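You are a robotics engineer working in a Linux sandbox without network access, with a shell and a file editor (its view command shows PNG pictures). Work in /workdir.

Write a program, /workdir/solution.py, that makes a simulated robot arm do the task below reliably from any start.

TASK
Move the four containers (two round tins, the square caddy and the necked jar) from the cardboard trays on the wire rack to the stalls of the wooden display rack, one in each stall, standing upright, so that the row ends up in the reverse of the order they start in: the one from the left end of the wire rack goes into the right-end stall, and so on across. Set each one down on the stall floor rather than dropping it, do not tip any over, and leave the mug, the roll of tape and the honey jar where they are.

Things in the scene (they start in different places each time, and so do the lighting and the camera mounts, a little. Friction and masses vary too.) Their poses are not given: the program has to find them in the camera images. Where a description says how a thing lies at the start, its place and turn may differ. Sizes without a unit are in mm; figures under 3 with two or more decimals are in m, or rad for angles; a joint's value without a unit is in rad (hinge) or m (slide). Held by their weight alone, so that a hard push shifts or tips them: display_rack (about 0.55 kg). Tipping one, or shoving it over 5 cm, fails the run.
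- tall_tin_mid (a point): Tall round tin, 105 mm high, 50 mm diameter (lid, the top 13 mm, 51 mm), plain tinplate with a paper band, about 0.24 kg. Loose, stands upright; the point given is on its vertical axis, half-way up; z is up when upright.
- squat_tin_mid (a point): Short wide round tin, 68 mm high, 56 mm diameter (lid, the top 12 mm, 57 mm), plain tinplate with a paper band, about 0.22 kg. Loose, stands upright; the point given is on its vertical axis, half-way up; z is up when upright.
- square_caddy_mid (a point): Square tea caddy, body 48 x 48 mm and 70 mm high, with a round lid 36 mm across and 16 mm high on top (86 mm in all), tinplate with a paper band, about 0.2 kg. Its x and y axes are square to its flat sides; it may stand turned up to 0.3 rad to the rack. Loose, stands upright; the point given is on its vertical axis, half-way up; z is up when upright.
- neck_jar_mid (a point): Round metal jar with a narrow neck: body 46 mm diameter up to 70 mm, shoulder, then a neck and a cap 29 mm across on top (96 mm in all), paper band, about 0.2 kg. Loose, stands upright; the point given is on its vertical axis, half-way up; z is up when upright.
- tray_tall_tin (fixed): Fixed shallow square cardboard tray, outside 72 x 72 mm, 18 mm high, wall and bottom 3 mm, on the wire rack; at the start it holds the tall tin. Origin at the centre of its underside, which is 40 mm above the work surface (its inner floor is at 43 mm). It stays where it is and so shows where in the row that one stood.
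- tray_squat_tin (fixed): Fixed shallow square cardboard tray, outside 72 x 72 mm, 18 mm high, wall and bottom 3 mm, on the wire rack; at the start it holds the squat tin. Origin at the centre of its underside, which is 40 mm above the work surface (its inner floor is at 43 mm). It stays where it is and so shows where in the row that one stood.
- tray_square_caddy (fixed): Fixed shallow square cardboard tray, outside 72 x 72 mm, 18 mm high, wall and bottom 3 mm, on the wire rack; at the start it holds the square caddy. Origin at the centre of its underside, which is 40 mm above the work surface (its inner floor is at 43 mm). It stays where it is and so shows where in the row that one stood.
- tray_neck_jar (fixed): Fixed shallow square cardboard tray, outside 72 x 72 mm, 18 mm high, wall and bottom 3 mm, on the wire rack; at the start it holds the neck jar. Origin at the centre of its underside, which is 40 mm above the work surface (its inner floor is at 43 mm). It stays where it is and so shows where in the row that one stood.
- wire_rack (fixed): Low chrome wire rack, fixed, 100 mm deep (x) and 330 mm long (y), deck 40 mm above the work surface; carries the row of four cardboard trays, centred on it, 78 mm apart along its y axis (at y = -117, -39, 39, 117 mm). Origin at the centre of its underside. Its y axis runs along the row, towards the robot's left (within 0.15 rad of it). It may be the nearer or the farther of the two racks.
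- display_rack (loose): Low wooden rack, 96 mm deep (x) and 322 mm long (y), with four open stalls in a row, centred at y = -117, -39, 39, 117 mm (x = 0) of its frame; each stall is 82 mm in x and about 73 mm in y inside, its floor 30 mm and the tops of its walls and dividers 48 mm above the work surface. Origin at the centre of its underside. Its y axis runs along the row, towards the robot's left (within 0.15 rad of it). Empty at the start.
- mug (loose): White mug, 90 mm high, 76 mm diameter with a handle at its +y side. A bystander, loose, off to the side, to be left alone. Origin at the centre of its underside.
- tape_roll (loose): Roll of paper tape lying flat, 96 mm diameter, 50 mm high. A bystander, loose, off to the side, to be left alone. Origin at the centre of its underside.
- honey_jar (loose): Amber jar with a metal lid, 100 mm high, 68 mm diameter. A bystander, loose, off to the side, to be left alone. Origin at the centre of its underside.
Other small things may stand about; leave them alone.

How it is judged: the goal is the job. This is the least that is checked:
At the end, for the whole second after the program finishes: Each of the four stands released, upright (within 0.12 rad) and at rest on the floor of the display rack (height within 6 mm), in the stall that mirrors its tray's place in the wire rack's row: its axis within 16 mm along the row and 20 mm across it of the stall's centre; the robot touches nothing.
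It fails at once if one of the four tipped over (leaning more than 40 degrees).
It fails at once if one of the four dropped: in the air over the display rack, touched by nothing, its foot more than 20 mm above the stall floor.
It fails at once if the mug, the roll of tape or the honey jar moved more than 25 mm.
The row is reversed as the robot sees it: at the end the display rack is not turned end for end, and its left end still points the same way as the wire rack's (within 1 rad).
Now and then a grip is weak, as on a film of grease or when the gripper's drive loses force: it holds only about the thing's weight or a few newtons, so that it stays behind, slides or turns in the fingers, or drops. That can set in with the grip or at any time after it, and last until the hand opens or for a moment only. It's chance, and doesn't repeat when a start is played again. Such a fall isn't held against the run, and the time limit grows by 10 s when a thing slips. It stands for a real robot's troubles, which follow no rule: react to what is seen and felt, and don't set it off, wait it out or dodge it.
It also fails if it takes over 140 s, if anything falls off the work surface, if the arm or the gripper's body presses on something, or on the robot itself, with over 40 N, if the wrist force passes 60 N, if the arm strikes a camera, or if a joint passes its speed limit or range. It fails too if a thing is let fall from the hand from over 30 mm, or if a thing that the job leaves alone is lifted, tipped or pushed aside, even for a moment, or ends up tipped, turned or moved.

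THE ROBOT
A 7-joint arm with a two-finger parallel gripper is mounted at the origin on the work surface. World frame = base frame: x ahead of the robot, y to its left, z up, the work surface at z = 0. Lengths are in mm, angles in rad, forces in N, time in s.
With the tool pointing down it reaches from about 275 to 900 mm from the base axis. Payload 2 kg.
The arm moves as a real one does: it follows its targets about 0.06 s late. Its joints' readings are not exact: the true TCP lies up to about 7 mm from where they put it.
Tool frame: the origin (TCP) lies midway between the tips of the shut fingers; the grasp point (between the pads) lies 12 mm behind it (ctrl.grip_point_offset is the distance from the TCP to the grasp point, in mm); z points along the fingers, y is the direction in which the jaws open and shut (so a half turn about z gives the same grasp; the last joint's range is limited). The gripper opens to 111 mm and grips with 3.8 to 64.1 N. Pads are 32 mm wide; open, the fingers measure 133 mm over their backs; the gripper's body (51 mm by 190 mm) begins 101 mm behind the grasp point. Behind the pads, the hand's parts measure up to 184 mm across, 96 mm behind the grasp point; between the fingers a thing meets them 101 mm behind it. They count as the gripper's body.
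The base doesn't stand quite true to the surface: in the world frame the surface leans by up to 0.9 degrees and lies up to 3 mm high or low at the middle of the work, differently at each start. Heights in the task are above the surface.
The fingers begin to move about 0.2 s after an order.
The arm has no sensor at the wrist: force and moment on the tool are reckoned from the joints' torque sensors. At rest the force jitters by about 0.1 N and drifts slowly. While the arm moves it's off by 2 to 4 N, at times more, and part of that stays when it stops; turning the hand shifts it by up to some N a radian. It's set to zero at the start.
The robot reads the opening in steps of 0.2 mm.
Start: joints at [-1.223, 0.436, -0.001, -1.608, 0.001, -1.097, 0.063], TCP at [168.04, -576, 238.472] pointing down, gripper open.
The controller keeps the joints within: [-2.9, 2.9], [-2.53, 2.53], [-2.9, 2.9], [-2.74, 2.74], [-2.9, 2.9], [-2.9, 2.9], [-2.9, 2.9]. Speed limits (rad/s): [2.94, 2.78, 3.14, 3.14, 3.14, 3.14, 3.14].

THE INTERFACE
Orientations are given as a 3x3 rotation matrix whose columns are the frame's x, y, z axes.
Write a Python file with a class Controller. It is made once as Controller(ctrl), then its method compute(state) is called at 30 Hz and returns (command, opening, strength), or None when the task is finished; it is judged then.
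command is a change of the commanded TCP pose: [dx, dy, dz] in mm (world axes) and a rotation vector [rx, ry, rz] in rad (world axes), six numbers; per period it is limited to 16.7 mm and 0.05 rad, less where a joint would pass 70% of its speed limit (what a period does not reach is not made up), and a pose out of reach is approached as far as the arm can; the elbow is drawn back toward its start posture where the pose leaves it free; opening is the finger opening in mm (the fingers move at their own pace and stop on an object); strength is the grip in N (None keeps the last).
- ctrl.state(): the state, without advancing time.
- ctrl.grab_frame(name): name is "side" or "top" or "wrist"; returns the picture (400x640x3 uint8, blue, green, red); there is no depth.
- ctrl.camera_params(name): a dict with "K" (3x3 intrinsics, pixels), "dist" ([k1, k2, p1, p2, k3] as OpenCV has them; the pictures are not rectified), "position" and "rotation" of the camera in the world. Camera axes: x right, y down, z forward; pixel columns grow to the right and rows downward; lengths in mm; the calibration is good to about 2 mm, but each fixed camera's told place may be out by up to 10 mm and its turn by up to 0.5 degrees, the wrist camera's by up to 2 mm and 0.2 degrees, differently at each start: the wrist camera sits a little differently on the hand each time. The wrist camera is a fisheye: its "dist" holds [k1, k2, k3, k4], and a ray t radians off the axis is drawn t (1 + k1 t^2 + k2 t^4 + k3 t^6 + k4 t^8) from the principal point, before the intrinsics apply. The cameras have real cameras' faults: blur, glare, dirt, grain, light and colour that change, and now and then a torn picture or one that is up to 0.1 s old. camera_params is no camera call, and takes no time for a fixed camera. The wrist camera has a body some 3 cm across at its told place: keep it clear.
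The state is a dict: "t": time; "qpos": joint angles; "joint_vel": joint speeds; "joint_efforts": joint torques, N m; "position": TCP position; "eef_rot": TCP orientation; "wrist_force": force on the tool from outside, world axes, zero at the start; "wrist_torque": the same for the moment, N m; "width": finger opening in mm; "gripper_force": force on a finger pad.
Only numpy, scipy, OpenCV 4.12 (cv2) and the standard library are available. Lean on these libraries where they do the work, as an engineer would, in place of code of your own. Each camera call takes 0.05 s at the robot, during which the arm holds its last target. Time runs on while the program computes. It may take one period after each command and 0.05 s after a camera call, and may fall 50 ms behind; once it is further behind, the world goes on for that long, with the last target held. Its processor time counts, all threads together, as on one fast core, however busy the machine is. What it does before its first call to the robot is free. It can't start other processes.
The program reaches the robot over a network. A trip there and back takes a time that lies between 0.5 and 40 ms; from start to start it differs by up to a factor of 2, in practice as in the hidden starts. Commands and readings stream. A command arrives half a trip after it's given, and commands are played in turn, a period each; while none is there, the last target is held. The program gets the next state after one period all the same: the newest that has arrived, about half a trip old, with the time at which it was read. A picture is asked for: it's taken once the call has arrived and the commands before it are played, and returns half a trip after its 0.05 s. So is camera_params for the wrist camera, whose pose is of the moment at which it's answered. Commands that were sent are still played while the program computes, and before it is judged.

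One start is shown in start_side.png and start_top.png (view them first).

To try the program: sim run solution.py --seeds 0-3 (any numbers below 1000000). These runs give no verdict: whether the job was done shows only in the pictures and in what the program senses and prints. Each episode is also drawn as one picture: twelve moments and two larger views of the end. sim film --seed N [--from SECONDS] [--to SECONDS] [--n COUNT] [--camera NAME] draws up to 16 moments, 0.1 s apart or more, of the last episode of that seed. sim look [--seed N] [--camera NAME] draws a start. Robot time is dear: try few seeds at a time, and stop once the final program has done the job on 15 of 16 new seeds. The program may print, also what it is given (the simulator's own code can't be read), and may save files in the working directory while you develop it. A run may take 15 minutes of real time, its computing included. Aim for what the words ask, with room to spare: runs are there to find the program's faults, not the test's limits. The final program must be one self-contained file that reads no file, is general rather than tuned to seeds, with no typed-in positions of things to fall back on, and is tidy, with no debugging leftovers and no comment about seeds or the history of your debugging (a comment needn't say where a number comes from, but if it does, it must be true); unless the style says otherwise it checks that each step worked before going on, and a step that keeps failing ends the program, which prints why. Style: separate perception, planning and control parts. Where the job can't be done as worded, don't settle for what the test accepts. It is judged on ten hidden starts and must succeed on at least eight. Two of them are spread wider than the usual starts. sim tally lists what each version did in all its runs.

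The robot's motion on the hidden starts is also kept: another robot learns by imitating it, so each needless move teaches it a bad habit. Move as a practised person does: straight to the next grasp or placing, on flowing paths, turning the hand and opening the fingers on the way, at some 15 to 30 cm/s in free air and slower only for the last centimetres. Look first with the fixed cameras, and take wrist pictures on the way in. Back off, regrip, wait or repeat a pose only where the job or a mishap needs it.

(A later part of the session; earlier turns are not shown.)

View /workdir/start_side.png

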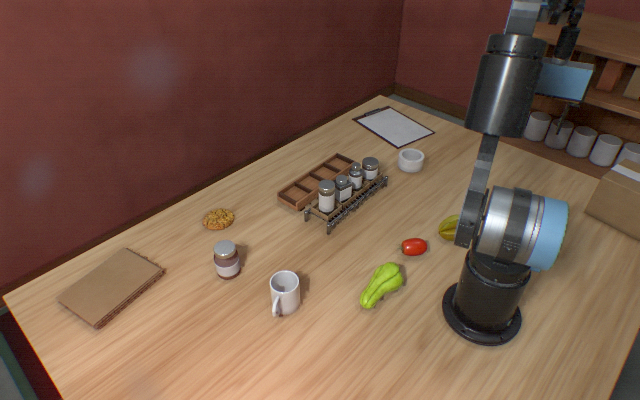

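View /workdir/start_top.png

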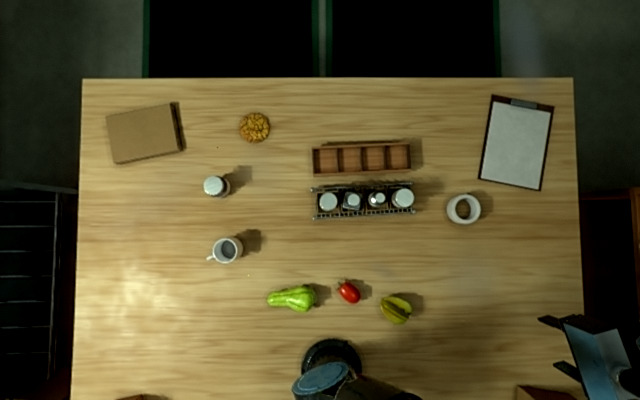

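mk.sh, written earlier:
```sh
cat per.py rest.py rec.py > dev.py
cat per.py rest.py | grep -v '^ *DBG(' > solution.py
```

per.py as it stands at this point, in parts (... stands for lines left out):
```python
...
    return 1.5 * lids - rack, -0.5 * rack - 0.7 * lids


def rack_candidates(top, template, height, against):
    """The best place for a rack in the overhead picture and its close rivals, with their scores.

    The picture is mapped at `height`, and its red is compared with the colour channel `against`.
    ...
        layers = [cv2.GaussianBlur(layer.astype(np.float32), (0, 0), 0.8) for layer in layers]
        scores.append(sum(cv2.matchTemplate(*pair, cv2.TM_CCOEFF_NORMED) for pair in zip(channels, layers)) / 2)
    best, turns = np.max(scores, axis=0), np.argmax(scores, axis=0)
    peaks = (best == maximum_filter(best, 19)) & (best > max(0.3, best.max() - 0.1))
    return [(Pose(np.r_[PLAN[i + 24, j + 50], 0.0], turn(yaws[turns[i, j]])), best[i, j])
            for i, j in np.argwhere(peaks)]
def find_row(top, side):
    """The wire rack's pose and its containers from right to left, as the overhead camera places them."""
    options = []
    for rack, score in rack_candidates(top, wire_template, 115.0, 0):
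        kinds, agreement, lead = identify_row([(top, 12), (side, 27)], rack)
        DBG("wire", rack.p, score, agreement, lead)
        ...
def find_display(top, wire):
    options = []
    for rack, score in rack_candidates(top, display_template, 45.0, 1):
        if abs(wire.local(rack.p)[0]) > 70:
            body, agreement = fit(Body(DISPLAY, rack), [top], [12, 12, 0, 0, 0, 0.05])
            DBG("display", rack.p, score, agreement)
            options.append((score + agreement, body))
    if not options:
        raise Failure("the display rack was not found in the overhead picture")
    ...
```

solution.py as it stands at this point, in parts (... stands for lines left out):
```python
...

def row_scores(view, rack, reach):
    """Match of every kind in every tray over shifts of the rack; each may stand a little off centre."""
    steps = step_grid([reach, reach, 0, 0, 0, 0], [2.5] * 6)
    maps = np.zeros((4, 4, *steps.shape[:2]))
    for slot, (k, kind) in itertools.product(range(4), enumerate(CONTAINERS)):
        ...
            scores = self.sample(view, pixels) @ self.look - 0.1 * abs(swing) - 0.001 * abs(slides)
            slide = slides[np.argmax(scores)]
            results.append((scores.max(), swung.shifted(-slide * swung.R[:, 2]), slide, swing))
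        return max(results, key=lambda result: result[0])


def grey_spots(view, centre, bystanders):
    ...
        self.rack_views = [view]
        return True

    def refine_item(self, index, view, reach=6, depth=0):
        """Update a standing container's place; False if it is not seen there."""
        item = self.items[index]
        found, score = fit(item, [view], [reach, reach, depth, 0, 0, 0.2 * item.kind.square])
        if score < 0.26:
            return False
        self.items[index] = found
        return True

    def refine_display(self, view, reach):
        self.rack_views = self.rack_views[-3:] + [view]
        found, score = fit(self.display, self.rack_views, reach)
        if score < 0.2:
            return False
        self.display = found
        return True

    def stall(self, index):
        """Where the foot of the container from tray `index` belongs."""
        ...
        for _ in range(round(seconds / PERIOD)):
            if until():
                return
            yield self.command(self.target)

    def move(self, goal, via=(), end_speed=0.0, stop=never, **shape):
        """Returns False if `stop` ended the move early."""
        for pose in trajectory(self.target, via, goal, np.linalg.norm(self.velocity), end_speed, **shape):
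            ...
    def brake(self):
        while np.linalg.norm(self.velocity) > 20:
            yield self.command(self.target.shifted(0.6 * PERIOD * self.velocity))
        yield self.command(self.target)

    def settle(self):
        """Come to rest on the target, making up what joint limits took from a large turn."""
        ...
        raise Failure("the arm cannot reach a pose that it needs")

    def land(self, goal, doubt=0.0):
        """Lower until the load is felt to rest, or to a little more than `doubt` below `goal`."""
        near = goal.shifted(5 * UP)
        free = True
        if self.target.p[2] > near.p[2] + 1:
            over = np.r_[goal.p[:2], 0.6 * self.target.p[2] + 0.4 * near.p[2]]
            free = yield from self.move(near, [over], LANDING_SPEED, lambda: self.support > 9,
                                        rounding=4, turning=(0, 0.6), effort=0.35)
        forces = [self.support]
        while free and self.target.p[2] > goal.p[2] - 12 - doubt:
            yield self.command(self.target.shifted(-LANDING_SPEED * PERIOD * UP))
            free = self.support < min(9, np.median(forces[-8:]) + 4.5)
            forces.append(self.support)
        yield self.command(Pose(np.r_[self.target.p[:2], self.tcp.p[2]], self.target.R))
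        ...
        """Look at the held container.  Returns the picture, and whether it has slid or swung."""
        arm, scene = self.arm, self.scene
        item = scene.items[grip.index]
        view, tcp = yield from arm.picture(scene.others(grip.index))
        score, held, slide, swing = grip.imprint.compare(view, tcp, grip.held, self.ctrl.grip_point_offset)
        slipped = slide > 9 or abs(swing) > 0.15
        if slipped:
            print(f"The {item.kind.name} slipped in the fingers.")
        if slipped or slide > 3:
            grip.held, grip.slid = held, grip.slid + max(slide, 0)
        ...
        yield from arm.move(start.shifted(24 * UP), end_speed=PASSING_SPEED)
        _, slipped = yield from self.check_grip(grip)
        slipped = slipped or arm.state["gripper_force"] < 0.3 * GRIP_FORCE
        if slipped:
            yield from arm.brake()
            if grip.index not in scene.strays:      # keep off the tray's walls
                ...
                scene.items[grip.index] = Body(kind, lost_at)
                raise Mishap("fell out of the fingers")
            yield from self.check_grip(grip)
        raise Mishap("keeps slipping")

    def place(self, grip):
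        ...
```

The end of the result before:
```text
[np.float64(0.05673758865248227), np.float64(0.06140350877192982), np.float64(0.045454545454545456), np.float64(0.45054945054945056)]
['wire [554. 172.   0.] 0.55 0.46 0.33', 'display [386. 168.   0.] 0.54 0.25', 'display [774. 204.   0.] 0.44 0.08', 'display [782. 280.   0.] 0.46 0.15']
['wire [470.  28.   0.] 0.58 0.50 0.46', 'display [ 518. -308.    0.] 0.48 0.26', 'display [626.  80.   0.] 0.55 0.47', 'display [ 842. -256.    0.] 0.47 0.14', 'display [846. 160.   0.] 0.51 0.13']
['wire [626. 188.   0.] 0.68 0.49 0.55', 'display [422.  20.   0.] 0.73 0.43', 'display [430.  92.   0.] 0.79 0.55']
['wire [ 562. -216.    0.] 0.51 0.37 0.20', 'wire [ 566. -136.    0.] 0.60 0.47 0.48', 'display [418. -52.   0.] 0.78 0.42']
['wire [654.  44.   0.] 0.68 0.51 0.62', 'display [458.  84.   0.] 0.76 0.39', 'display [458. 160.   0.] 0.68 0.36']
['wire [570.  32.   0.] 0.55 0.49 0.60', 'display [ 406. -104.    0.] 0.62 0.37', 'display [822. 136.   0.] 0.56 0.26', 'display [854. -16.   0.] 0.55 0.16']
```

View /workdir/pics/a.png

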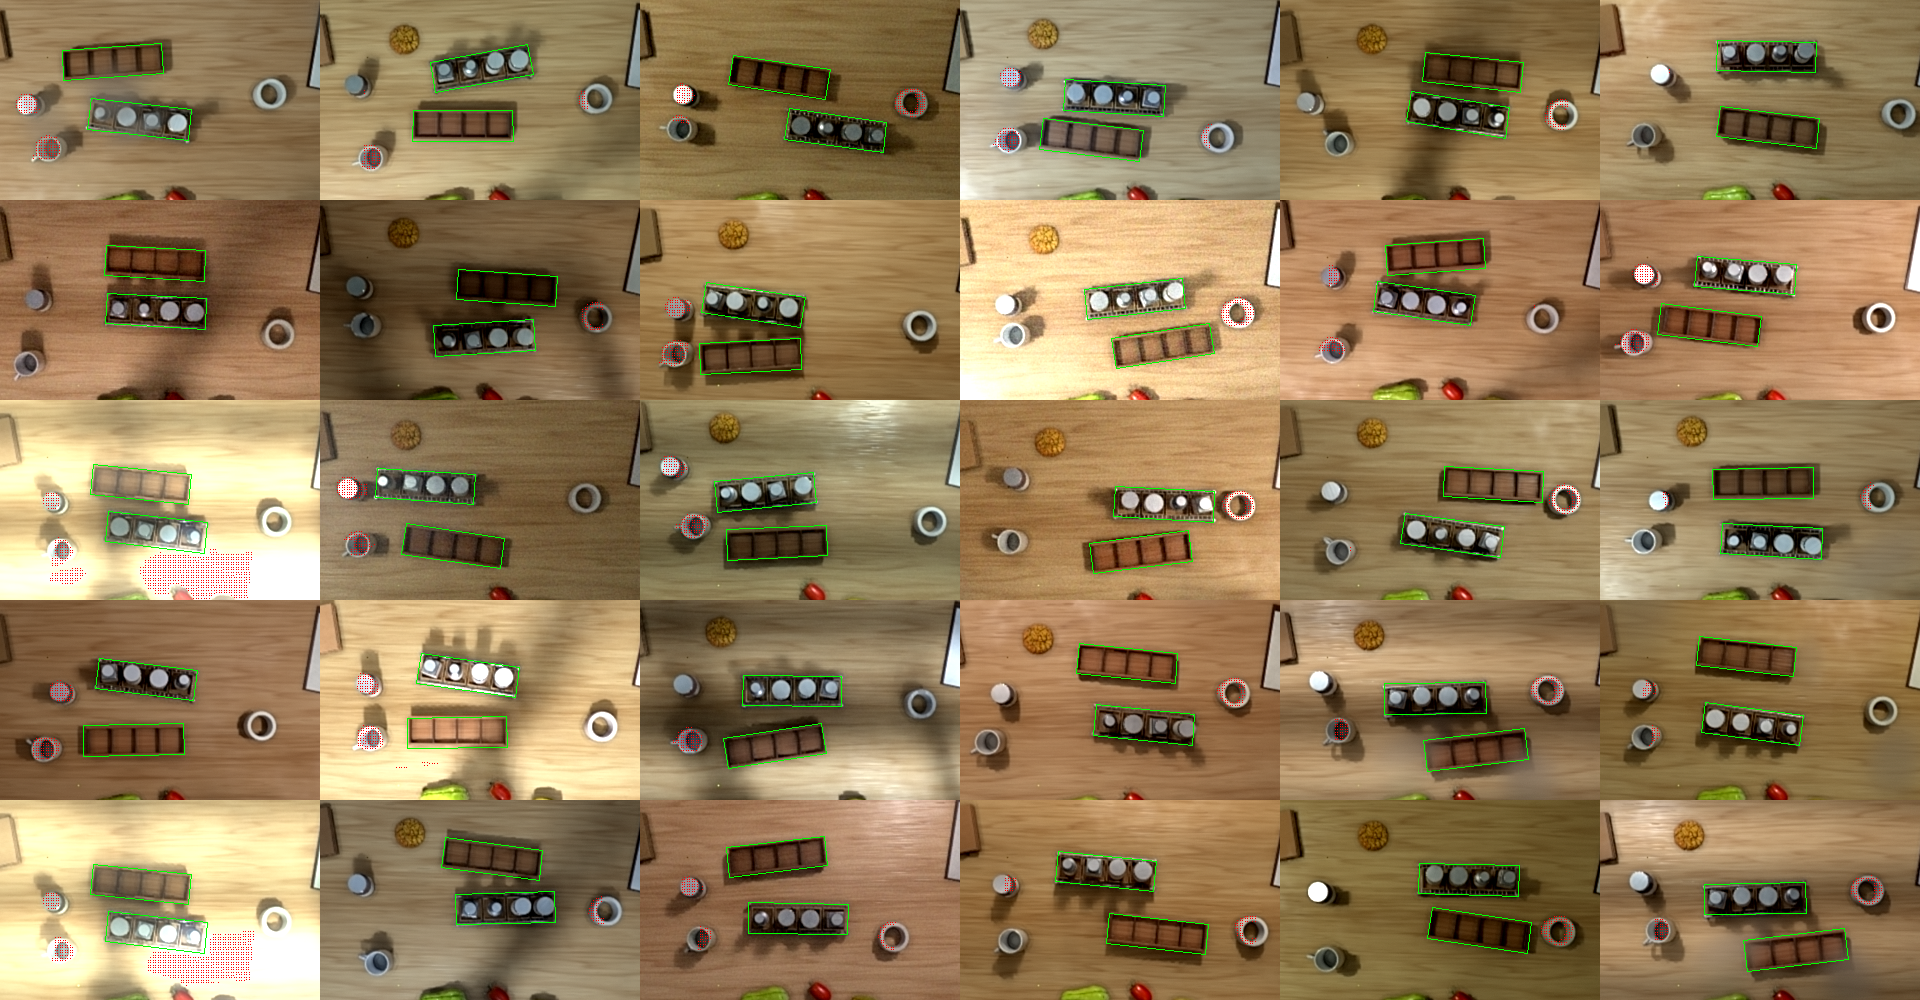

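```bash
cd /workdir; python3 - <<'E'
def rep(a,b):
    global s
    assert a in s,a; s=s.replace(a,b)
s=open('per.py').read()
rep("def rack_candidates(top, template, height, against):","def rack_candidates(top, template, height, against, margin):")
rep("and its close rivals, with","and its rivals within `margin`, with")
rep("best.max() - 0.1)","best.max() - margin)");rep("115.0, 0):","115.0, 0, 0.1):");rep("45.0, 1):","45.0, 1, 0.17):")
rep("if abs(wire.local(rack.p)[0]) > 70:","if abs(wire.local(rack.p)[0]) > 70:        # not the wire rack itself")
rep("options.append((score + agreement, body))","options.append((score + 1.5 * agreement, body))")
open('per.py','w').write(s)
s=open('rest.py').read()
rep('raise Mishap("keeps slipping")','raise Failure(f"the {kind.name} keeps slipping")')
rep('''        near = goal.shifted(5 * UP)
        free = True
''','''        """XX"""
        near, width = goal.shifted(5 * UP), self.width

        def stopped():
            return self.support > 9 or self.width < width - 3

        free = True
''')
rep('''below `goal`."""
        """XX"""''','''below `goal`.

        Also stops if the fingers close further.  Returns whether anything was felt.
        """''')
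rep("LANDING_SPEED, lambda: self.support > 9,","LANDING_SPEED, stopped,")
rep("free = self.support < min(9, np.median(forces[-8:]) + 4.5)","free = not stopped() and self.support < np.median(forces[-8:]) + 4.5")
rep("goal.p[2] - 12 - doubt","goal.p[2] - 10 - doubt")
i=s.index("        view, tcp = yield from arm.picture(scene.others(grip.index))"); j=s.index("        if slipped:\n            print")
s=s[:i]+'''        for _ in range(2):      # a slip is confirmed at rest, as one picture may be torn
            view, tcp = yield from arm.picture(scene.others(grip.index))
            held, slide, swing = grip.imprint.compare(view, tcp, grip.held, self.ctrl.grip_point_offset)
            DBG("  check", slide, swing, arm.width, arm.state["gripper_force"])
            slipped = slide > 9 or abs(swing) > 0.15
            if not slipped:
                break
            yield from arm.brake()
'''+s[j:]
rep("    def refine_item(self, index, view, reach=6, depth=0):","    def refine_item(self, index, view, reach=6):")
rep("[reach, reach, depth, 0, 0,","[reach, reach, 0, 0, 0,")
rep('''        if score < 0.2:
            return False
        self.display = found
        return True
''','''        if score > 0.2:
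            self.display = found
''')
rep('''    def refine_display(self, view, reach):
''','''    def refine_display(self, view, reach):
        """Fit the display rack to the latest wrist pictures together; one alone may be misled by shadows."""
''')
rep("        yield self.command(self.target)\n\n    def settle","        if self.velocity.any():\n            yield self.command(self.target)\n\n    def settle")
open('rest.py','w').write(s)
s=open('per.py').read()
rep("        return max(results, key=lambda result: result[0])\n","        return max(results, key=lambda result: result[0])[1:]\n")
open('per.py','w').write(s)
E
sh mk.sh; awk 'length>120' solution.py; wc -l solution.py; sed -n '/^# Control/,$p' solution.py
```

```bash
cd /workdir; sed -n '/^def step_grid/,/^# Planning/p' solution.py
```

```text
    rows = [rim(replace(lid, half_x=lid.half_x - BEVEL), lid.top, 0.5 if lying else 1.0)] + [rim(body, z, 0.4) for z in kind.band]
1259 solution.py
# Control
# ======================================================================================

GRIP_FORCE = 16.0           # several times the weight, yet a container that is pressed down slides
PASSING_SPEED = 70.0        # while a wrist picture is taken
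LANDING_SPEED = 15.0
ATTEMPTS = 4


def never():
    return False


class Arm:
    """Motion, fingers and wrist camera.  Methods that take time yield one command per period."""

    def __init__(self, ctrl):
        self.ctrl = ctrl
        self.state = ctrl.state()
        self.target = self.tcp
        self.velocity = np.zeros(3)
        self.opening = self.width
        self.lens = ctrl.camera_params("wrist")
        self.mount = self.tcp.inverse() * Pose(np.asarray(self.lens["position"]), np.asarray(self.lens["rotation"]))

    @property
    def tcp(self):
        return Pose(np.asarray(self.state["position"]), np.asarray(self.state["eef_rot"]))

    @property
    def width(self):
        return self.state["width"]

    @property
    def support(self):
        """Upward force on the hand."""
        return self.state["wrist_force"][2]

    def command(self, pose):
        step = np.r_[pose.p - self.target.p, Rotation.from_matrix(pose.R @ self.target.R.T).as_rotvec()]
        self.target, self.velocity = pose, step[:3] / PERIOD
        return step, self.opening, GRIP_FORCE

    def wait(self, seconds, until=never):
        for _ in range(round(seconds / PERIOD)):
            if until():
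                return
            yield self.command(self.target)

    def move(self, goal, via=(), end_speed=0.0, stop=never, **shape):
        """Returns False if `stop` ended the move early."""
        for pose in trajectory(self.target, via, goal, np.linalg.norm(self.velocity), end_speed, **shape):
            if stop():
                return False
            yield self.command(pose)
        self.velocity = unit(self.velocity) * end_speed
        return True

    def brake(self):
        while np.linalg.norm(self.velocity) > 20:
            yield self.command(self.target.shifted(0.6 * PERIOD * self.velocity))
        if self.velocity.any():
            yield self.command(self.target)

    def settle(self):
        """Come to rest on the target, making up what joint limits took from a large turn."""
        goal = self.target
        for _ in range(ATTEMPTS):
            yield from self.wait(0.3)
            if np.linalg.norm(self.tcp.p - goal.p) < 4:
                return
            self.target = self.tcp
            yield from self.move(goal, effort=0.3)
        raise Failure("the arm cannot reach a pose that it needs")

    def land(self, goal, doubt=0.0):
        """Lower until the load is felt to rest, or to a little more than `doubt` below `goal`.

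        Also stops if the fingers close further.  Returns whether anything was felt.
        """
        near, width = goal.shifted(5 * UP), self.width

        def stopped():
            return self.support > 9 or self.width < width - 3

        free = True
        if self.target.p[2] > near.p[2] + 1:
            over = np.r_[goal.p[:2], 0.6 * self.target.p[2] + 0.4 * near.p[2]]
            free = yield from self.move(near, [over], LANDING_SPEED, stopped,
                                        rounding=4, turning=(0, 0.6), effort=0.35)
        forces = [self.support]
        while free and self.target.p[2] > goal.p[2] - 10 - doubt:
            yield self.command(self.target.shifted(-LANDING_SPEED * PERIOD * UP))
            free = not stopped() and self.support < np.median(forces[-8:]) + 4.5
            forces.append(self.support)
        yield self.command(Pose(np.r_[self.target.p[:2], self.tcp.p[2]], self.target.R))
        self.velocity = np.zeros(3)
        return not free

    def open(self, opening):
        self.opening = opening
        yield from self.wait(1.5, lambda: self.width > opening - 1.2 * FINGER_GAP)

    def picture(self, things):
        """A wrist picture and the TCP's pose in it; a moving target is first set ahead to bridge the call."""
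        velocity = self.velocity
        if velocity.any():
            yield self.command(self.target.shifted(2.2 * PERIOD * velocity))
            self.velocity = velocity
        before, earlier = self.tcp, self.state["t"]
        image = self.ctrl.grab_frame("wrist")[:256]     # the hand fills the rest
        self.state = self.ctrl.state()
        share = 1 - 0.05 / max(self.state["t"] - earlier, 0.05)
        tcp = Pose(before.p + share * (self.tcp.p - before.p), self.tcp.R)
        return View(image, self.lens, tcp * self.mount, hand_solids(tcp, self.width), things), tcp


@dataclass
class Grip:
    index: int
    held: Pose          # the container's pose in the tool frame
    width: float
    imprint: Imprint
    slid: float = 0.0   # how far it has been seen to slide


class Controller:
    def __init__(self, ctrl):
        self.ctrl = ctrl
        self.arm = Arm(ctrl)
        self.scene = None
        self.steps = self.job()

    def compute(self, state):
        self.arm.state = state
        try:
            return next(self.steps, None)
        except Failure as failure:
            print(f"Stopped: {failure}.")
            return None

    def job(self):
        """Working from the left tray keeps the next container under the wrist camera."""
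        self.survey()
        yield from self.approach_row()
        pending = [3, 2, 1, 0]
        for _ in range(ATTEMPTS):
            for index in pending:
                yield from self.transfer(index)
            pending = yield from self.inspect()
            if not pending:
                print("Done: all four containers stand in their stalls.")
                return
        raise Failure("not all containers stay in their stalls")

    def survey(self):
        for attempt in range(ATTEMPTS):
            views = [View(self.ctrl.grab_frame(name), self.ctrl.camera_params(name)) for name in ("top", "side")]
            try:
                self.scene = Scene(*views)
                return
            except Failure:
                if attempt == ATTEMPTS - 1:
                    raise

    def approach_row(self):
        arm, scene = self.arm, self.scene
        grasp = grasp_pose(scene.items[3], scene.wire.yaw, self.ctrl.grip_point_offset)
        hover = Pose(np.r_[grasp.p[:2], 178], grasp.R)
        arm.opening = scene.items[3].kind.width + 2 * FINGER_GAP
        yield from arm.move(hover, [hover.p + 20 * UP + 50 * unit(arm.target.p - hover.p)],
                            rounding=30, turning=(0, 1))
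        for _ in range(ATTEMPTS):
            yield from arm.wait(0.07)
            view, _ = yield from arm.picture(scene.items)
            if scene.register(view):
                scene.refine_item(3, view)
                return
        raise Failure("the wrist camera does not find the row of containers")

    def transfer(self, index):
        name = self.scene.items[index].kind.name
        for attempt in range(ATTEMPTS):
            try:
                yield from self.reach(index)
                grip = yield from self.pick(index)
                if (yield from self.lift(grip)):
                    yield from self.carry(grip)
                    yield from self.place(grip)
                    if self.scene.seated(index):
                        return
            except Mishap as mishap:
                print(f"The {name} {mishap}; looking for it.")
                yield from self.relocate(index)
                if self.scene.seated(index):
                    return
        raise Failure(f"the {name} could not be brought to its stall in {ATTEMPTS} attempts")

    def reach(self, index):
        """Bring the open hand around a container."""
        arm, scene = self.arm, self.scene
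        item = scene.items[index]
        if index in scene.strays:
            grasp, arm.opening = plan_regrasp(scene, index, self.ctrl.grip_point_offset, arm.mount.p)
        else:
            grasp = grasp_pose(item, scene.wire.yaw, self.ctrl.grip_point_offset)
            arm.opening = item.kind.width + 2 * FINGER_GAP
        top = item.pose.p[2] + item.kind.height
        aside = np.linalg.norm((grasp.p - arm.target.p)[:2]) if square_on(arm.target) and square_on(grasp) else np.inf
        if aside < 45 and arm.target.p[2] > top + 10:
            via, shape = [np.r_[grasp.p[:2], top + 10]], dict(rounding=10, turning=(0, 0.5))
        elif aside < 12:
            via, shape = [], {}
        else:
            via, shape = reaching_path(scene, arm.target, grasp), dict(rounding=20)
            if not square_on(grasp):
                yield from arm.move(Pose(via[-1], grasp.R), via[:-1], **shape)
                yield from arm.settle()
                via, shape = [], dict(effort=0.3)
        if not (yield from arm.move(grasp, via, stop=lambda: arm.support > 12, **shape)):
            yield from arm.move(Pose(arm.tcp.world(-20 * UP), arm.target.R))
            raise Mishap("is not where the fingers expected it")

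    def pick(self, index):
        """Close the fingers; meanwhile look at this container, at the next one and at the display rack."""
        arm, scene = self.arm, self.scene
        arm.opening = 0.0
        yield from arm.wait(0.1)
        view, _ = yield from arm.picture(scene.items)
        scene.refine_item(index, view, 4)
        if index > 0:
            scene.refine_item(index - 1, view)
        first = len(scene.rack_views) == 1
        scene.refine_display(view, [14, 14, 3, 0, 0, 0.04] if first else [4, 4, 0, 0, 0, 0.02])
        item = scene.items[index]
        yield from arm.wait(0.1)
        yield from arm.wait(0.6, lambda: arm.state["gripper_force"] > 0.7 * GRIP_FORCE)
        held = arm.tcp.inverse() * item.pose
        if abs(arm.width - item.kind.width) > 4:
            raise Mishap("was not gripped squarely")
        grasp_point = held.world(item.kind.grasp_height * UP)
        held = held.shifted([0, -grasp_point[1], 0])        # the jaws centre it
        view, tcp = yield from arm.picture([])
        return Grip(index, held, arm.width, Imprint(view, item.at(tcp * held)))

    def check_grip(self, grip):
        """Look at the held container.  Returns the picture, and whether it has slid or swung."""
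        arm, scene = self.arm, self.scene
        item = scene.items[grip.index]
        for _ in range(2):      # a slip is confirmed at rest, as one picture may be torn
            view, tcp = yield from arm.picture(scene.others(grip.index))
            held, slide, swing = grip.imprint.compare(view, tcp, grip.held, self.ctrl.grip_point_offset)
            slipped = slide > 9 or abs(swing) > 0.15
            if not slipped:
                break
            yield from arm.brake()
        if slipped:
            print(f"The {item.kind.name} slipped in the fingers.")
        if slipped or slide > 3:
            grip.held, grip.slid = held, grip.slid + max(slide, 0)
        scene.items[grip.index] = item.at(tcp * grip.held)
        view.things = list(scene.items)
        if arm.width < 20:
            raise Mishap("fell out of the fingers")
        grip.width = arm.width
        return view, slipped

    def lift(self, grip):
        """Raise the container clear of its tray; if it lags behind, set it back and return False."""
        arm, scene = self.arm, self.scene
        item, start = scene.items[grip.index], arm.target
        yield from arm.move(start.shifted(24 * UP), end_speed=PASSING_SPEED)
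        _, slipped = yield from self.check_grip(grip)
        slipped = slipped or arm.state["gripper_force"] < 0.3 * GRIP_FORCE
        if slipped:
            yield from arm.brake()
            if grip.index not in scene.strays:      # keep off the tray's walls
                off_centre = scene.wire.world([0, SLOTS[grip.index], 0]) - item.pose.p
                item = item.at(item.pose.shifted(off_centre.clip(-8, 8) * [0.5, 0.5, 0]))
            yield from arm.land(start.shifted(item.pose.p - (start * grip.held).p), grip.slid)
            scene.items[grip.index] = item
            yield from self.release(grip.index)
        return not slipped

    def carry(self, grip):
        """Bring the container to just above its stall."""
        arm, scene = self.arm, self.scene
        kind = scene.items[grip.index].kind
        for _ in range(ATTEMPTS):
            goal = placing_pose(scene.stall(grip.index), scene.display.pose, grip.held)
            via = carrying_path(scene, grip.index, arm.target, goal, grip.held)
            if (yield from arm.move(goal.shifted(42 * UP), via, PASSING_SPEED, lambda: arm.width < grip.width - 3)):
                return
            lost_at = arm.tcp * grip.held
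            yield from arm.brake()
            yield from arm.wait(0.2)
            if arm.width < 20:
                scene.items[grip.index] = Body(kind, lost_at)
                raise Mishap("fell out of the fingers")
            yield from self.check_grip(grip)
        raise Failure(f"the {kind.name} keeps slipping")

    def place(self, grip):
        arm, scene = self.arm, self.scene
        index = grip.index
        for _ in range(ATTEMPTS):
            view, _ = yield from self.check_grip(grip)
            scene.refine_display(view, [6, 6, 0, 0, 0, 0])
            goal = placing_pose(scene.stall(index), scene.display.pose, grip.held)
            if not square_on(goal) or goal.R[:, 2] @ arm.target.R[:, 2] < np.cos(0.05):
                yield from arm.brake()
                yield from arm.move(goal.shifted(26 * UP))
                yield from arm.settle()
            touched = yield from arm.land(goal, grip.slid)
            early = arm.tcp.p[2] - goal.p[2]
            if early > 9:
                yield from self.check_grip(grip)
                early = (arm.tcp * grip.held).p[2] - scene.stall(index)[2]
            if early <= 9:
                if touched and abs(early) < 7 and not grip.slid and index not in scene.strays:
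                    scene.floor_error += 0.7 * early
                landed = arm.tcp * grip.held
                scene.items[index] = scene.items[index].at(Pose(np.r_[landed.p[:2], scene.stall(index)[2]], landed.R))
                yield from self.release(index)
                return
            yield from arm.move(arm.target.shifted(20 * UP))
        raise Failure("a container keeps catching on the rim of its stall")

    def release(self, index):
        """Let go of a container that rests on something, and see that it stands where it was put."""
        arm, scene = self.arm, self.scene
        yield from arm.open(scene.items[index].kind.width + 2 * FINGER_GAP)
        for _ in range(2):
            view, _ = yield from arm.picture(scene.items)
            if scene.refine_item(index, view, 8):
                return
        raise Mishap("does not stand where it was set down")

    def relocate(self, index):
        """Look down on the place where a container was lost, from two sides."""
        arm, scene = self.arm, self.scene
        item = scene.items[index]
        centre = np.r_[item.pose.world(item.kind.height / 2 * UP)[:2], scene.wire.p[2]]
        yield from arm.brake()
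        yield from arm.open(item.kind.width + 2 * FINGER_GAP)
        views = []
        for offset in ([35, 50, 190], [-35, 110, 180]):
            goal = Pose(centre + scene.wire.R @ offset, scene.wire.R @ HAND_DOWN)
            out = arm.target.world(-65 * UP * (not views))
            yield from arm.move(goal, [out, np.r_[out[:2], max(out[2], goal.p[2])]], turning=(0.5, 1))
            yield from arm.wait(0.15)
            view, _ = yield from arm.picture(scene.others(index))
            views.append(view)
        found, score = fit(item, views, [8, 8, 0, 0, 0, 0.2 * item.kind.square])
        if score < 0.33 or item.lowest > centre[2] + TRAY_RIM:
            found, score = search(item.kind, views, centre, scene.bystanders)
        if score < 0.22:
            raise Failure(f"the {item.kind.name} was not found again")
        scene.items[index] = found
        scene.strays.add(index)
        scene.rack_views = views[:1]
        for view in views:
            view.things = list(scene.items)
        scene.refine_display(views[1], [10, 10, 0, 0, 0, 0.06])

    def inspect(self):
        """Raise the hand clear and return the containers that do not stand in their stalls."""
        arm, scene = self.arm, self.scene
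        clear = max(item.pose.p[2] + item.kind.height for item in scene.items) + 30
        if arm.target.p[2] < clear:
            yield from arm.move(Pose(np.r_[arm.target.p[:2], clear], arm.target.R))
        yield from arm.wait(0.07)
        view, _ = yield from arm.picture(scene.items)
        pending = []
        for index in (3, 2, 1, 0):
            if not scene.refine_item(index, view, 8):
                yield from self.relocate(index)
            if not scene.seated(index):
                pending.append(index)
        return pending
```

```text
def step_grid(reach, spacing):
    axes = [np.arange(-round(r / s), round(r / s) + 1.0) * s for r, s in zip(reach, spacing)]
    return np.stack(np.meshgrid(*axes, indexing="ij"), -1)


def fit(body, views, reach):
    """The pose within `reach` (x, y, z, three turns) that best matches the views, and its score."""
    reach = np.asarray(reach, float)
    lever = 110.0 if body.kind is DISPLAY else 30.0
    spacing = np.array([2.0, 2.0, 3.0, 0.04, 0.04, 2.0 / lever])
    free = reach > 0
    total, steps = np.zeros(6), step_grid(reach, spacing).reshape(-1, 6)
    for level in range(5):
        if level < 2:
            outlines = [Outline(view, body.at(body.pose.moved(total))) for view in views]
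            origin = total
        scores = match(outlines, total + steps - origin)
        cost = 0.02 * np.sum(((total + steps)[:, free] / reach[free]) ** 2, axis=1)
        best = np.argmax(scores - cost)
        total = total + steps[best]
        spacing = spacing * 0.6
        steps = step_grid(spacing * free, spacing).reshape(-1, 6)
    return body.at(body.pose.moved(total)), scores[best]


def washed_out(body, view):
    """The share of a body's outline that is lost in glare."""
    darkest = cv2.erode(np.minimum.reduce(cv2.split(view.image)), np.ones((3, 3)))
    return np.mean(Outline(view, body).sample(darkest, np.zeros((1, 6))) > 220)


def fit_freely(body, views):
    """Like `fit`, for a container that may lean or lie; climbs from the best of many nearby poses."""
    ray = unit(body.pose.world(body.kind.height / 2 * UP) - views[-1].pose.p)
    steps = step_grid([3, 3, 24, 0, 0, 0], [3] * 6).reshape(-1, 6)
    steps[:, :2] += steps[:, 2:3] * ray[:2] / ray[2]
    body = body.at(body.pose.moved(steps[np.argmax(likeness(body, views, steps))]))
    random = np.random.default_rng(0)
    spread = np.array([4.0, 4.0, 7.0, 0.16, 0.16, 0.16])
    for _ in range(10):
        steps = np.vstack([np.zeros(6), random.normal(size=(900, 6)) * spread])
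        steps[:, :3] -= np.cross(steps[:, 3:], 0.7 * body.kind.height * body.pose.R[:, 2])
        scores = likeness(body, views, steps)
        body = body.at(body.pose.moved(steps[np.argmax(scores)]))
        spread = spread * 0.8
    return body, scores.max()


CELL = 4.0
PLAN = np.stack(np.meshgrid(np.arange(170, 954, CELL), np.arange(-600, 600, CELL), indexing="ij"), -1)


def plan_view(top, height):
    """Log colours of the arm's reach at the points of PLAN, for things at `height`."""
    sparse = PLAN.reshape(len(PLAN) // 2, 2, -1, 2, 2).mean((1, 3))
    pixels = top.project(np.insert(sparse, 2, height, axis=-1)).astype(np.float32)
    pixels = cv2.resize(pixels, None, fx=2, fy=2)
    plan = cv2.remap(top.image, pixels, None, cv2.INTER_LINEAR, borderMode=cv2.BORDER_REPLICATE)
    return np.log(cv2.GaussianBlur(plan.astype(np.float32), (0, 0), 0.6) + 12)


def display_template(u, v):
    """Brightness and redness of the empty display rack from above."""
    rack = (abs(u) < 48) & (abs(v) < 161)
    floors = (abs(u) < 39) & (abs(v[..., None] - SLOTS).min(-1) < 33)
    return 0.4 * floors - rack, 1.0 * rack


def wire_template(u, v):
    """Brightness and warmth of colour of the loaded wire rack from above."""
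    rack = (abs(u) < 45) & (abs(v) < 160)
    lids = np.hypot(u, abs(v[..., None] - SLOTS).min(-1)) < 23
    return 1.5 * lids - rack, -0.5 * rack - 0.7 * lids


def rack_candidates(top, template, height, against, margin):
    """The best place for a rack in the overhead picture and its rivals within `margin`, with their scores.

    The picture is mapped at `height`, and its red is compared with the colour channel `against`.
    """
    colour = plan_view(top, height)
    channels = colour.mean(-1), colour[..., 2] - colour[..., against]
    tx, ty = np.meshgrid(np.arange(-24, 25) * CELL, np.arange(-50, 51) * CELL, indexing="ij")
    yaws = np.linspace(-0.28, 0.28, 15)
    scores = []
    for yaw in yaws:
        layers = template(tx * np.cos(yaw) + ty * np.sin(yaw), ty * np.cos(yaw) - tx * np.sin(yaw))
        layers = [cv2.GaussianBlur(layer.astype(np.float32), (0, 0), 0.8) for layer in layers]
        scores.append(sum(cv2.matchTemplate(*pair, cv2.TM_CCOEFF_NORMED) for pair in zip(channels, layers)) / 2)
    best, turns = np.max(scores, axis=0), np.argmax(scores, axis=0)
    peaks = (best == maximum_filter(best, 19)) & (best > max(0.3, best.max() - margin))
    return [(Pose(np.r_[PLAN[i + 24, j + 50], 0.0], turn(yaws[turns[i, j]])), best[i, j])
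            for i, j in np.argwhere(peaks)]


def in_tray(kind, rack, slot):
    return Body(kind, Pose(rack.world([0, SLOTS[slot], TRAY_FLOOR]), rack.R))


def row_scores(view, rack, reach):
    """Match of every kind in every tray over shifts of the rack; each may stand a little off centre."""
    steps = step_grid([reach, reach, 0, 0, 0, 0], [2.5] * 6)
    maps = np.zeros((4, 4, *steps.shape[:2]))
    for slot, (k, kind) in itertools.product(range(4), enumerate(CONTAINERS)):
        body = in_tray(kind, rack, slot)
        front = [in_tray(CONTAINERS[1], rack, other) for other in range(4) if other != slot]
        for yaw in (-0.2, 0.0, 0.2) if kind.square else (0.0,):
            outline = Outline(view, body.at(Pose(body.pose.p, turn(yaw) @ rack.R)), front)
            scores = match([outline], steps.reshape(-1, 6)).reshape(steps.shape[:2])
            maps[slot, k] = np.maximum(maps[slot, k], scores)
    return maximum_filter(maps, (1, 1, 5, 5))


def identify_row(views, rack):
    """The kinds from right to left, the mean score of that order, and its lead over the next best."""
    maps = [row_scores(view, rack, reach) for view, reach in views]
    orders = list(itertools.permutations(range(4)))
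    totals = np.array([sum(m[range(4), order].sum(0).max() for m in maps) for order in orders])
    second, first = np.argsort(totals)[-2:]
    return [CONTAINERS[k] for k in orders[first]], totals[first] / (4 * len(views)), totals[first] - totals[second]


def find_bystanders(top, racks):
    """Points on the work surface, beside the racks, where something does not have the wood's colour."""
    colour = plan_view(top, 80.0)
    warmth = colour[..., 2] - colour[..., 0]
    points = np.insert(PLAN, 2, 0.0, axis=-1)
    spread = np.array([np.max(abs(rack.local(points))[..., :2] - [50, 165], axis=-1) for rack in racks]).min(0)
    beside = (spread > 14) & (spread < 150)
    wood = np.median(warmth[beside])
    odd = cv2.morphologyEx(np.uint8(beside & (warmth < wood - 0.25)), cv2.MORPH_OPEN, np.ones((2, 2)))
    return points[::2, ::2][odd[::2, ::2] > 0]


def row_shift(view, bodies, reach, depth):
    """The common shift that lays the bodies on a view, and its score."""
    outlines = [Outline(view, body, [other for other in bodies if other is not body]) for body in bodies]
    best = np.zeros(6)
    for span, spacing in (([reach, reach, depth], [3, 3, 6]), ([2, 2, min(depth, 4)], [1, 1, 2])):
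        steps = best + step_grid([*span, 0, 0, 0], [*spacing, 1, 1, 1]).reshape(-1, 6)
        scores = match(outlines, steps)
        best = steps[np.argmax(scores)]
    return best[:3], scores.max()


class Imprint:
    """How a container looked in the hand, kept to tell later whether it has slid or swung."""

    def __init__(self, view, item):
        eye = item.pose.local(view.pose.p)
        body, lid = item.kind.parts
        shells = [rim(body, z, 1) for z in np.arange(12, body.top + 1, 2)]
        shells += [rim(lid, z, 1) for z in np.arange(lid.top, lid.bottom - 1, -2)]
        shells += [rim(replace(lid, half_x=lid.half_x + grow), lid.top, 1) for grow in (-2, -1, 1)]
        points = np.vstack(shells)[:, :3]
        points = points[~hidden(item.pose.world(points), view.pose.p, view.hand + item.solids(), 2.0)]
        pixels = view.project(item.pose.world(points))
        _, distinct = np.unique(pixels.round(), axis=0, return_index=True)
        self.points = points[distinct]
        self.look = self.sample(view, pixels[None, distinct])[0]

    @staticmethod
    def sample(view, pixels):
        found = [cv2.remap(field, pixels.astype(np.float32), None, cv2.INTER_LINEAR)[..., :2]
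                 for field in (view.edges, view.slopes)]
        return unit(np.hstack([unit(values.reshape(len(pixels), -1)) for values in found]))

    def compare(self, view, tcp, held, grip_offset):
        """The container's pose in the hand now, and how far it has slid and swung from `held`."""
        pivot = np.array([0, 0, -grip_offset])
        slides = np.arange(-8.0, 46.0, 2.0)
        results = []
        for swing in np.arange(-4, 5) * 0.1:
            R = Rotation.from_rotvec([0, swing, 0]).as_matrix()
            swung = Pose(pivot + R @ (held.p - pivot), R @ held.R)
            knots = np.array([0.0, 20.0, 40.0])
            pixels = view.project((tcp * swung).world(self.points - knots[:, None, None] * UP))
            curve = np.polynomial.polynomial.polyfit(knots, pixels.reshape(3, -1), 2)
            pixels = (np.vander(slides, 3, increasing=True) @ curve).reshape(len(slides), -1, 2)
            scores = self.sample(view, pixels) @ self.look - 0.1 * abs(swing) - 0.001 * abs(slides)
            slide = slides[np.argmax(scores)]
            results.append((scores.max(), swung.shifted(-slide * swung.R[:, 2]), slide, swing))
        return max(results, key=lambda result: result[0])[1:]


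def grey_spots(view, centre, bystanders):
    """Points on the work surface near `centre` in front of which something unknown and grey is seen."""
    points = centre + step_grid([220, 220, 0], [4] * 3)[:, :, 0]
    greyness = cv2.remap(view.greyness, view.project(points).astype(np.float32), None, cv2.INTER_LINEAR)
    known = view.hand + [solid for thing in view.things for solid in thing.solids()]
    free = ~hidden(points.reshape(-1, 3), view.pose.p, known, -3.0).reshape(points.shape[:2])
    grey = cv2.GaussianBlur(free * greyness, (0, 0), 6)
    peaks = (grey == maximum_filter(grey, 11)) & (grey > 0.25)
    spots = points[peaks][np.argsort(-grey[peaks])]
    middles = spots + (view.pose.p - spots) * 45 / view.pose.p[2]
    return spots[cdist(middles[:, :2], bystanders[:, :2]).min(1, initial=np.inf) > 20][:3]


def search(kind, views, centre, bystanders):
    """Find a container that fell near `centre` (a point on the work surface), however it rests."""
    view = views[-1]
    standing = [(turn(yaw), kind.height / 2) for yaw in ((-0.52, 0, 0.52) if kind.square else (0,))]
    leaning = [(turn(heading) @ Rotation.from_rotvec([0, 0.35, 0]).as_matrix(), kind.height / 2)
               for heading in np.arange(8) * np.pi / 4]
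    lying = [(turn(heading) @ Rotation.from_rotvec([0, np.pi / 2, 0]).as_matrix(), kind.width / 2)
             for heading in np.arange(24) * np.pi / 12]
    steps = step_grid([21, 21, 0, 0, 0, 0], [3] * 6).reshape(-1, 6)
    rays = grey_spots(view, centre, bystanders) - view.pose.p
    results = []
    for postures in (standing, leaning, lying):
        leads = []
        for ray, (R, middle), base in itertools.product(rays, postures, (0, 40)):
            point = view.pose.p + ray * (1 + (base + middle) / ray[2])
            body = Body(kind, Pose(point - kind.height / 2 * R[:, 2], R))
            scores = likeness(body, [view], steps)
            leads.append((scores.max(), body.at(body.pose.moved(steps[np.argmax(scores)]))))
        fits = [fit_freely(body, views) for _, body in sorted(leads, key=lambda lead: -lead[0])[:4]]
        results += [(body, score) for body, score in fits if -10 < body.lowest - centre[2] < TRAY_RIM + 6]
        found, score = max(results, key=lambda result: result[1], default=(None, 0.0))
        if score > 0.47 or found is None:
            break
    if found and found.pose.lean > 0.7:         # a tin looks much the same end for end
        flipped = found.at(found.pose * Pose(kind.height * UP, np.diag([-1.0, 1.0, -1.0])))
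        return max(fit_freely(found, views), fit_freely(flipped, views), key=lambda result: result[1])
    if found and found.pose.lean < 0.17:        # nothing holds it at so slight a lean
        top = found.pose.world(kind.height * UP)
        upright = Pose(top - kind.height * UP, turn(found.pose.yaw))
        return fit(Body(kind, upright), views, [4, 4, 3, 0, 0, 0.2 * kind.square])
    return found, score


def find_row(top, side):
    """The wire rack's pose and its containers from right to left, as the overhead camera places them."""
    options = []
    for rack, score in rack_candidates(top, wire_template, 115.0, 0, 0.1):
        kinds, agreement, lead = identify_row([(top, 12), (side, 27)], rack)
        options.append((score + 2 * agreement, rack, kinds, lead))
    if not options:
        raise Failure("the wire rack was not found in the overhead picture")
    _, rack, kinds, lead = max(options, key=lambda option: option[0])
    if lead < 0.1:
        raise Failure("the containers could not be told apart")
    items = [fit(in_tray(kind, rack, slot), [top], [14, 14, 0, 0, 0, 0.35 * kind.square])[0]
             for slot, kind in enumerate(kinds)]
    offset = np.mean([item.pose.p for item in items], axis=0) - rack.p
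    return rack.shifted(offset * [1, 1, 0]), items


def find_display(top, wire):
    options = []
    for rack, score in rack_candidates(top, display_template, 45.0, 1, 0.17):
        if abs(wire.local(rack.p)[0]) > 70:        # not the wire rack itself
            body, agreement = fit(Body(DISPLAY, rack), [top], [12, 12, 0, 0, 0, 0.05])
            options.append((score + 1.5 * agreement, body))
    if not options:
        raise Failure("the display rack was not found in the overhead picture")
    return max(options, key=lambda option: option[0])[1]


class Scene:
    """What is believed about the things, in the frame that the arm's own readings span."""

    def __init__(self, top, side):
        self.wire, self.items = find_row(top, side)
        self.display = find_display(top, self.wire)
        self.bystanders = find_bystanders(top, [self.wire, self.display.pose])
        self.rack_views = []
        self.strays = set()         # containers that have been found again after a fall
        self.floor_error = 0.0      # felt height of the stall floor less the seen one

    def register(self, view):
        """Remove the overhead camera's error with the first wrist picture of the row."""
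        shift, score = row_shift(view, self.items, 30, 12)
        if score < 0.28:
            return False
        self.items = [item.at(item.pose.shifted(shift)) for item in self.items]
        self.display = self.display.at(self.display.pose.shifted(shift))
        self.wire = self.wire.shifted(shift)
        self.bystanders = self.bystanders + shift
        view.things = list(self.items)
        self.rack_views = [view]
        return True

    def refine_item(self, index, view, reach=6):
        """Update a standing container's place; False if the picture shows that it is not there."""
        item = self.items[index]
        found, score = fit(item, [view], [reach, reach, 0, 0, 0, 0.2 * item.kind.square])
        if score > 0.26:
            self.items[index] = found
            return True
        return score > 0.26 * (1 - washed_out(item, view)) - 0.02

    def refine_display(self, view, reach):
        """Fit the display rack to the latest wrist pictures together; one alone may be misled by shadows."""
        self.rack_views = self.rack_views[-3:] + [view]
        found, score = fit(self.display, self.rack_views, reach)
        if score > 0.2:
            self.display = found

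    def stall(self, index):
        """Where the foot of the container from tray `index` belongs."""
        return self.display.pose.world([0, -SLOTS[index], STALL_FLOOR + self.floor_error])

    def seated(self, index):
        pose = self.items[index].pose
        error = (pose.p - self.stall(index)) @ self.display.pose.R
        return bool(np.all(abs(error) < [17, 14, 9])) and pose.lean < 0.12

    def others(self, index):
        return self.items[:index] + self.items[index + 1:]

    def clearance(self, index, points):
        """Least distance from the points to anything but container `index`; the racks count as blocks."""
        solids = [solid for item in self.others(index) for solid in item.solids()] + self.display.solids()
        solids += [(self.wire, part) for part in (Part(52, 0, 50, 167), Part(36, 0, TRAY_RIM, 153))]
        gaps = [points[:, 2].min() - self.wire.p[2]]
        for pose, part in solids:
            x, y, z = pose.local(points).T
            sideways = np.hypot(x, y) - part.half_x if part.half_y is None else \
                np.maximum(abs(x) - part.half_x, abs(y) - part.half_y)
            gaps.append(np.max([sideways, z - part.top, part.bottom - z], axis=0).min())
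        low = points[points[:, 2] < BYSTANDER_HEIGHT + 10]
        return min(*gaps, cdist(low[:, :2], self.bystanders[:, :2]).min(initial=np.inf) - 12)


# ======================================================================================
# Planning
```

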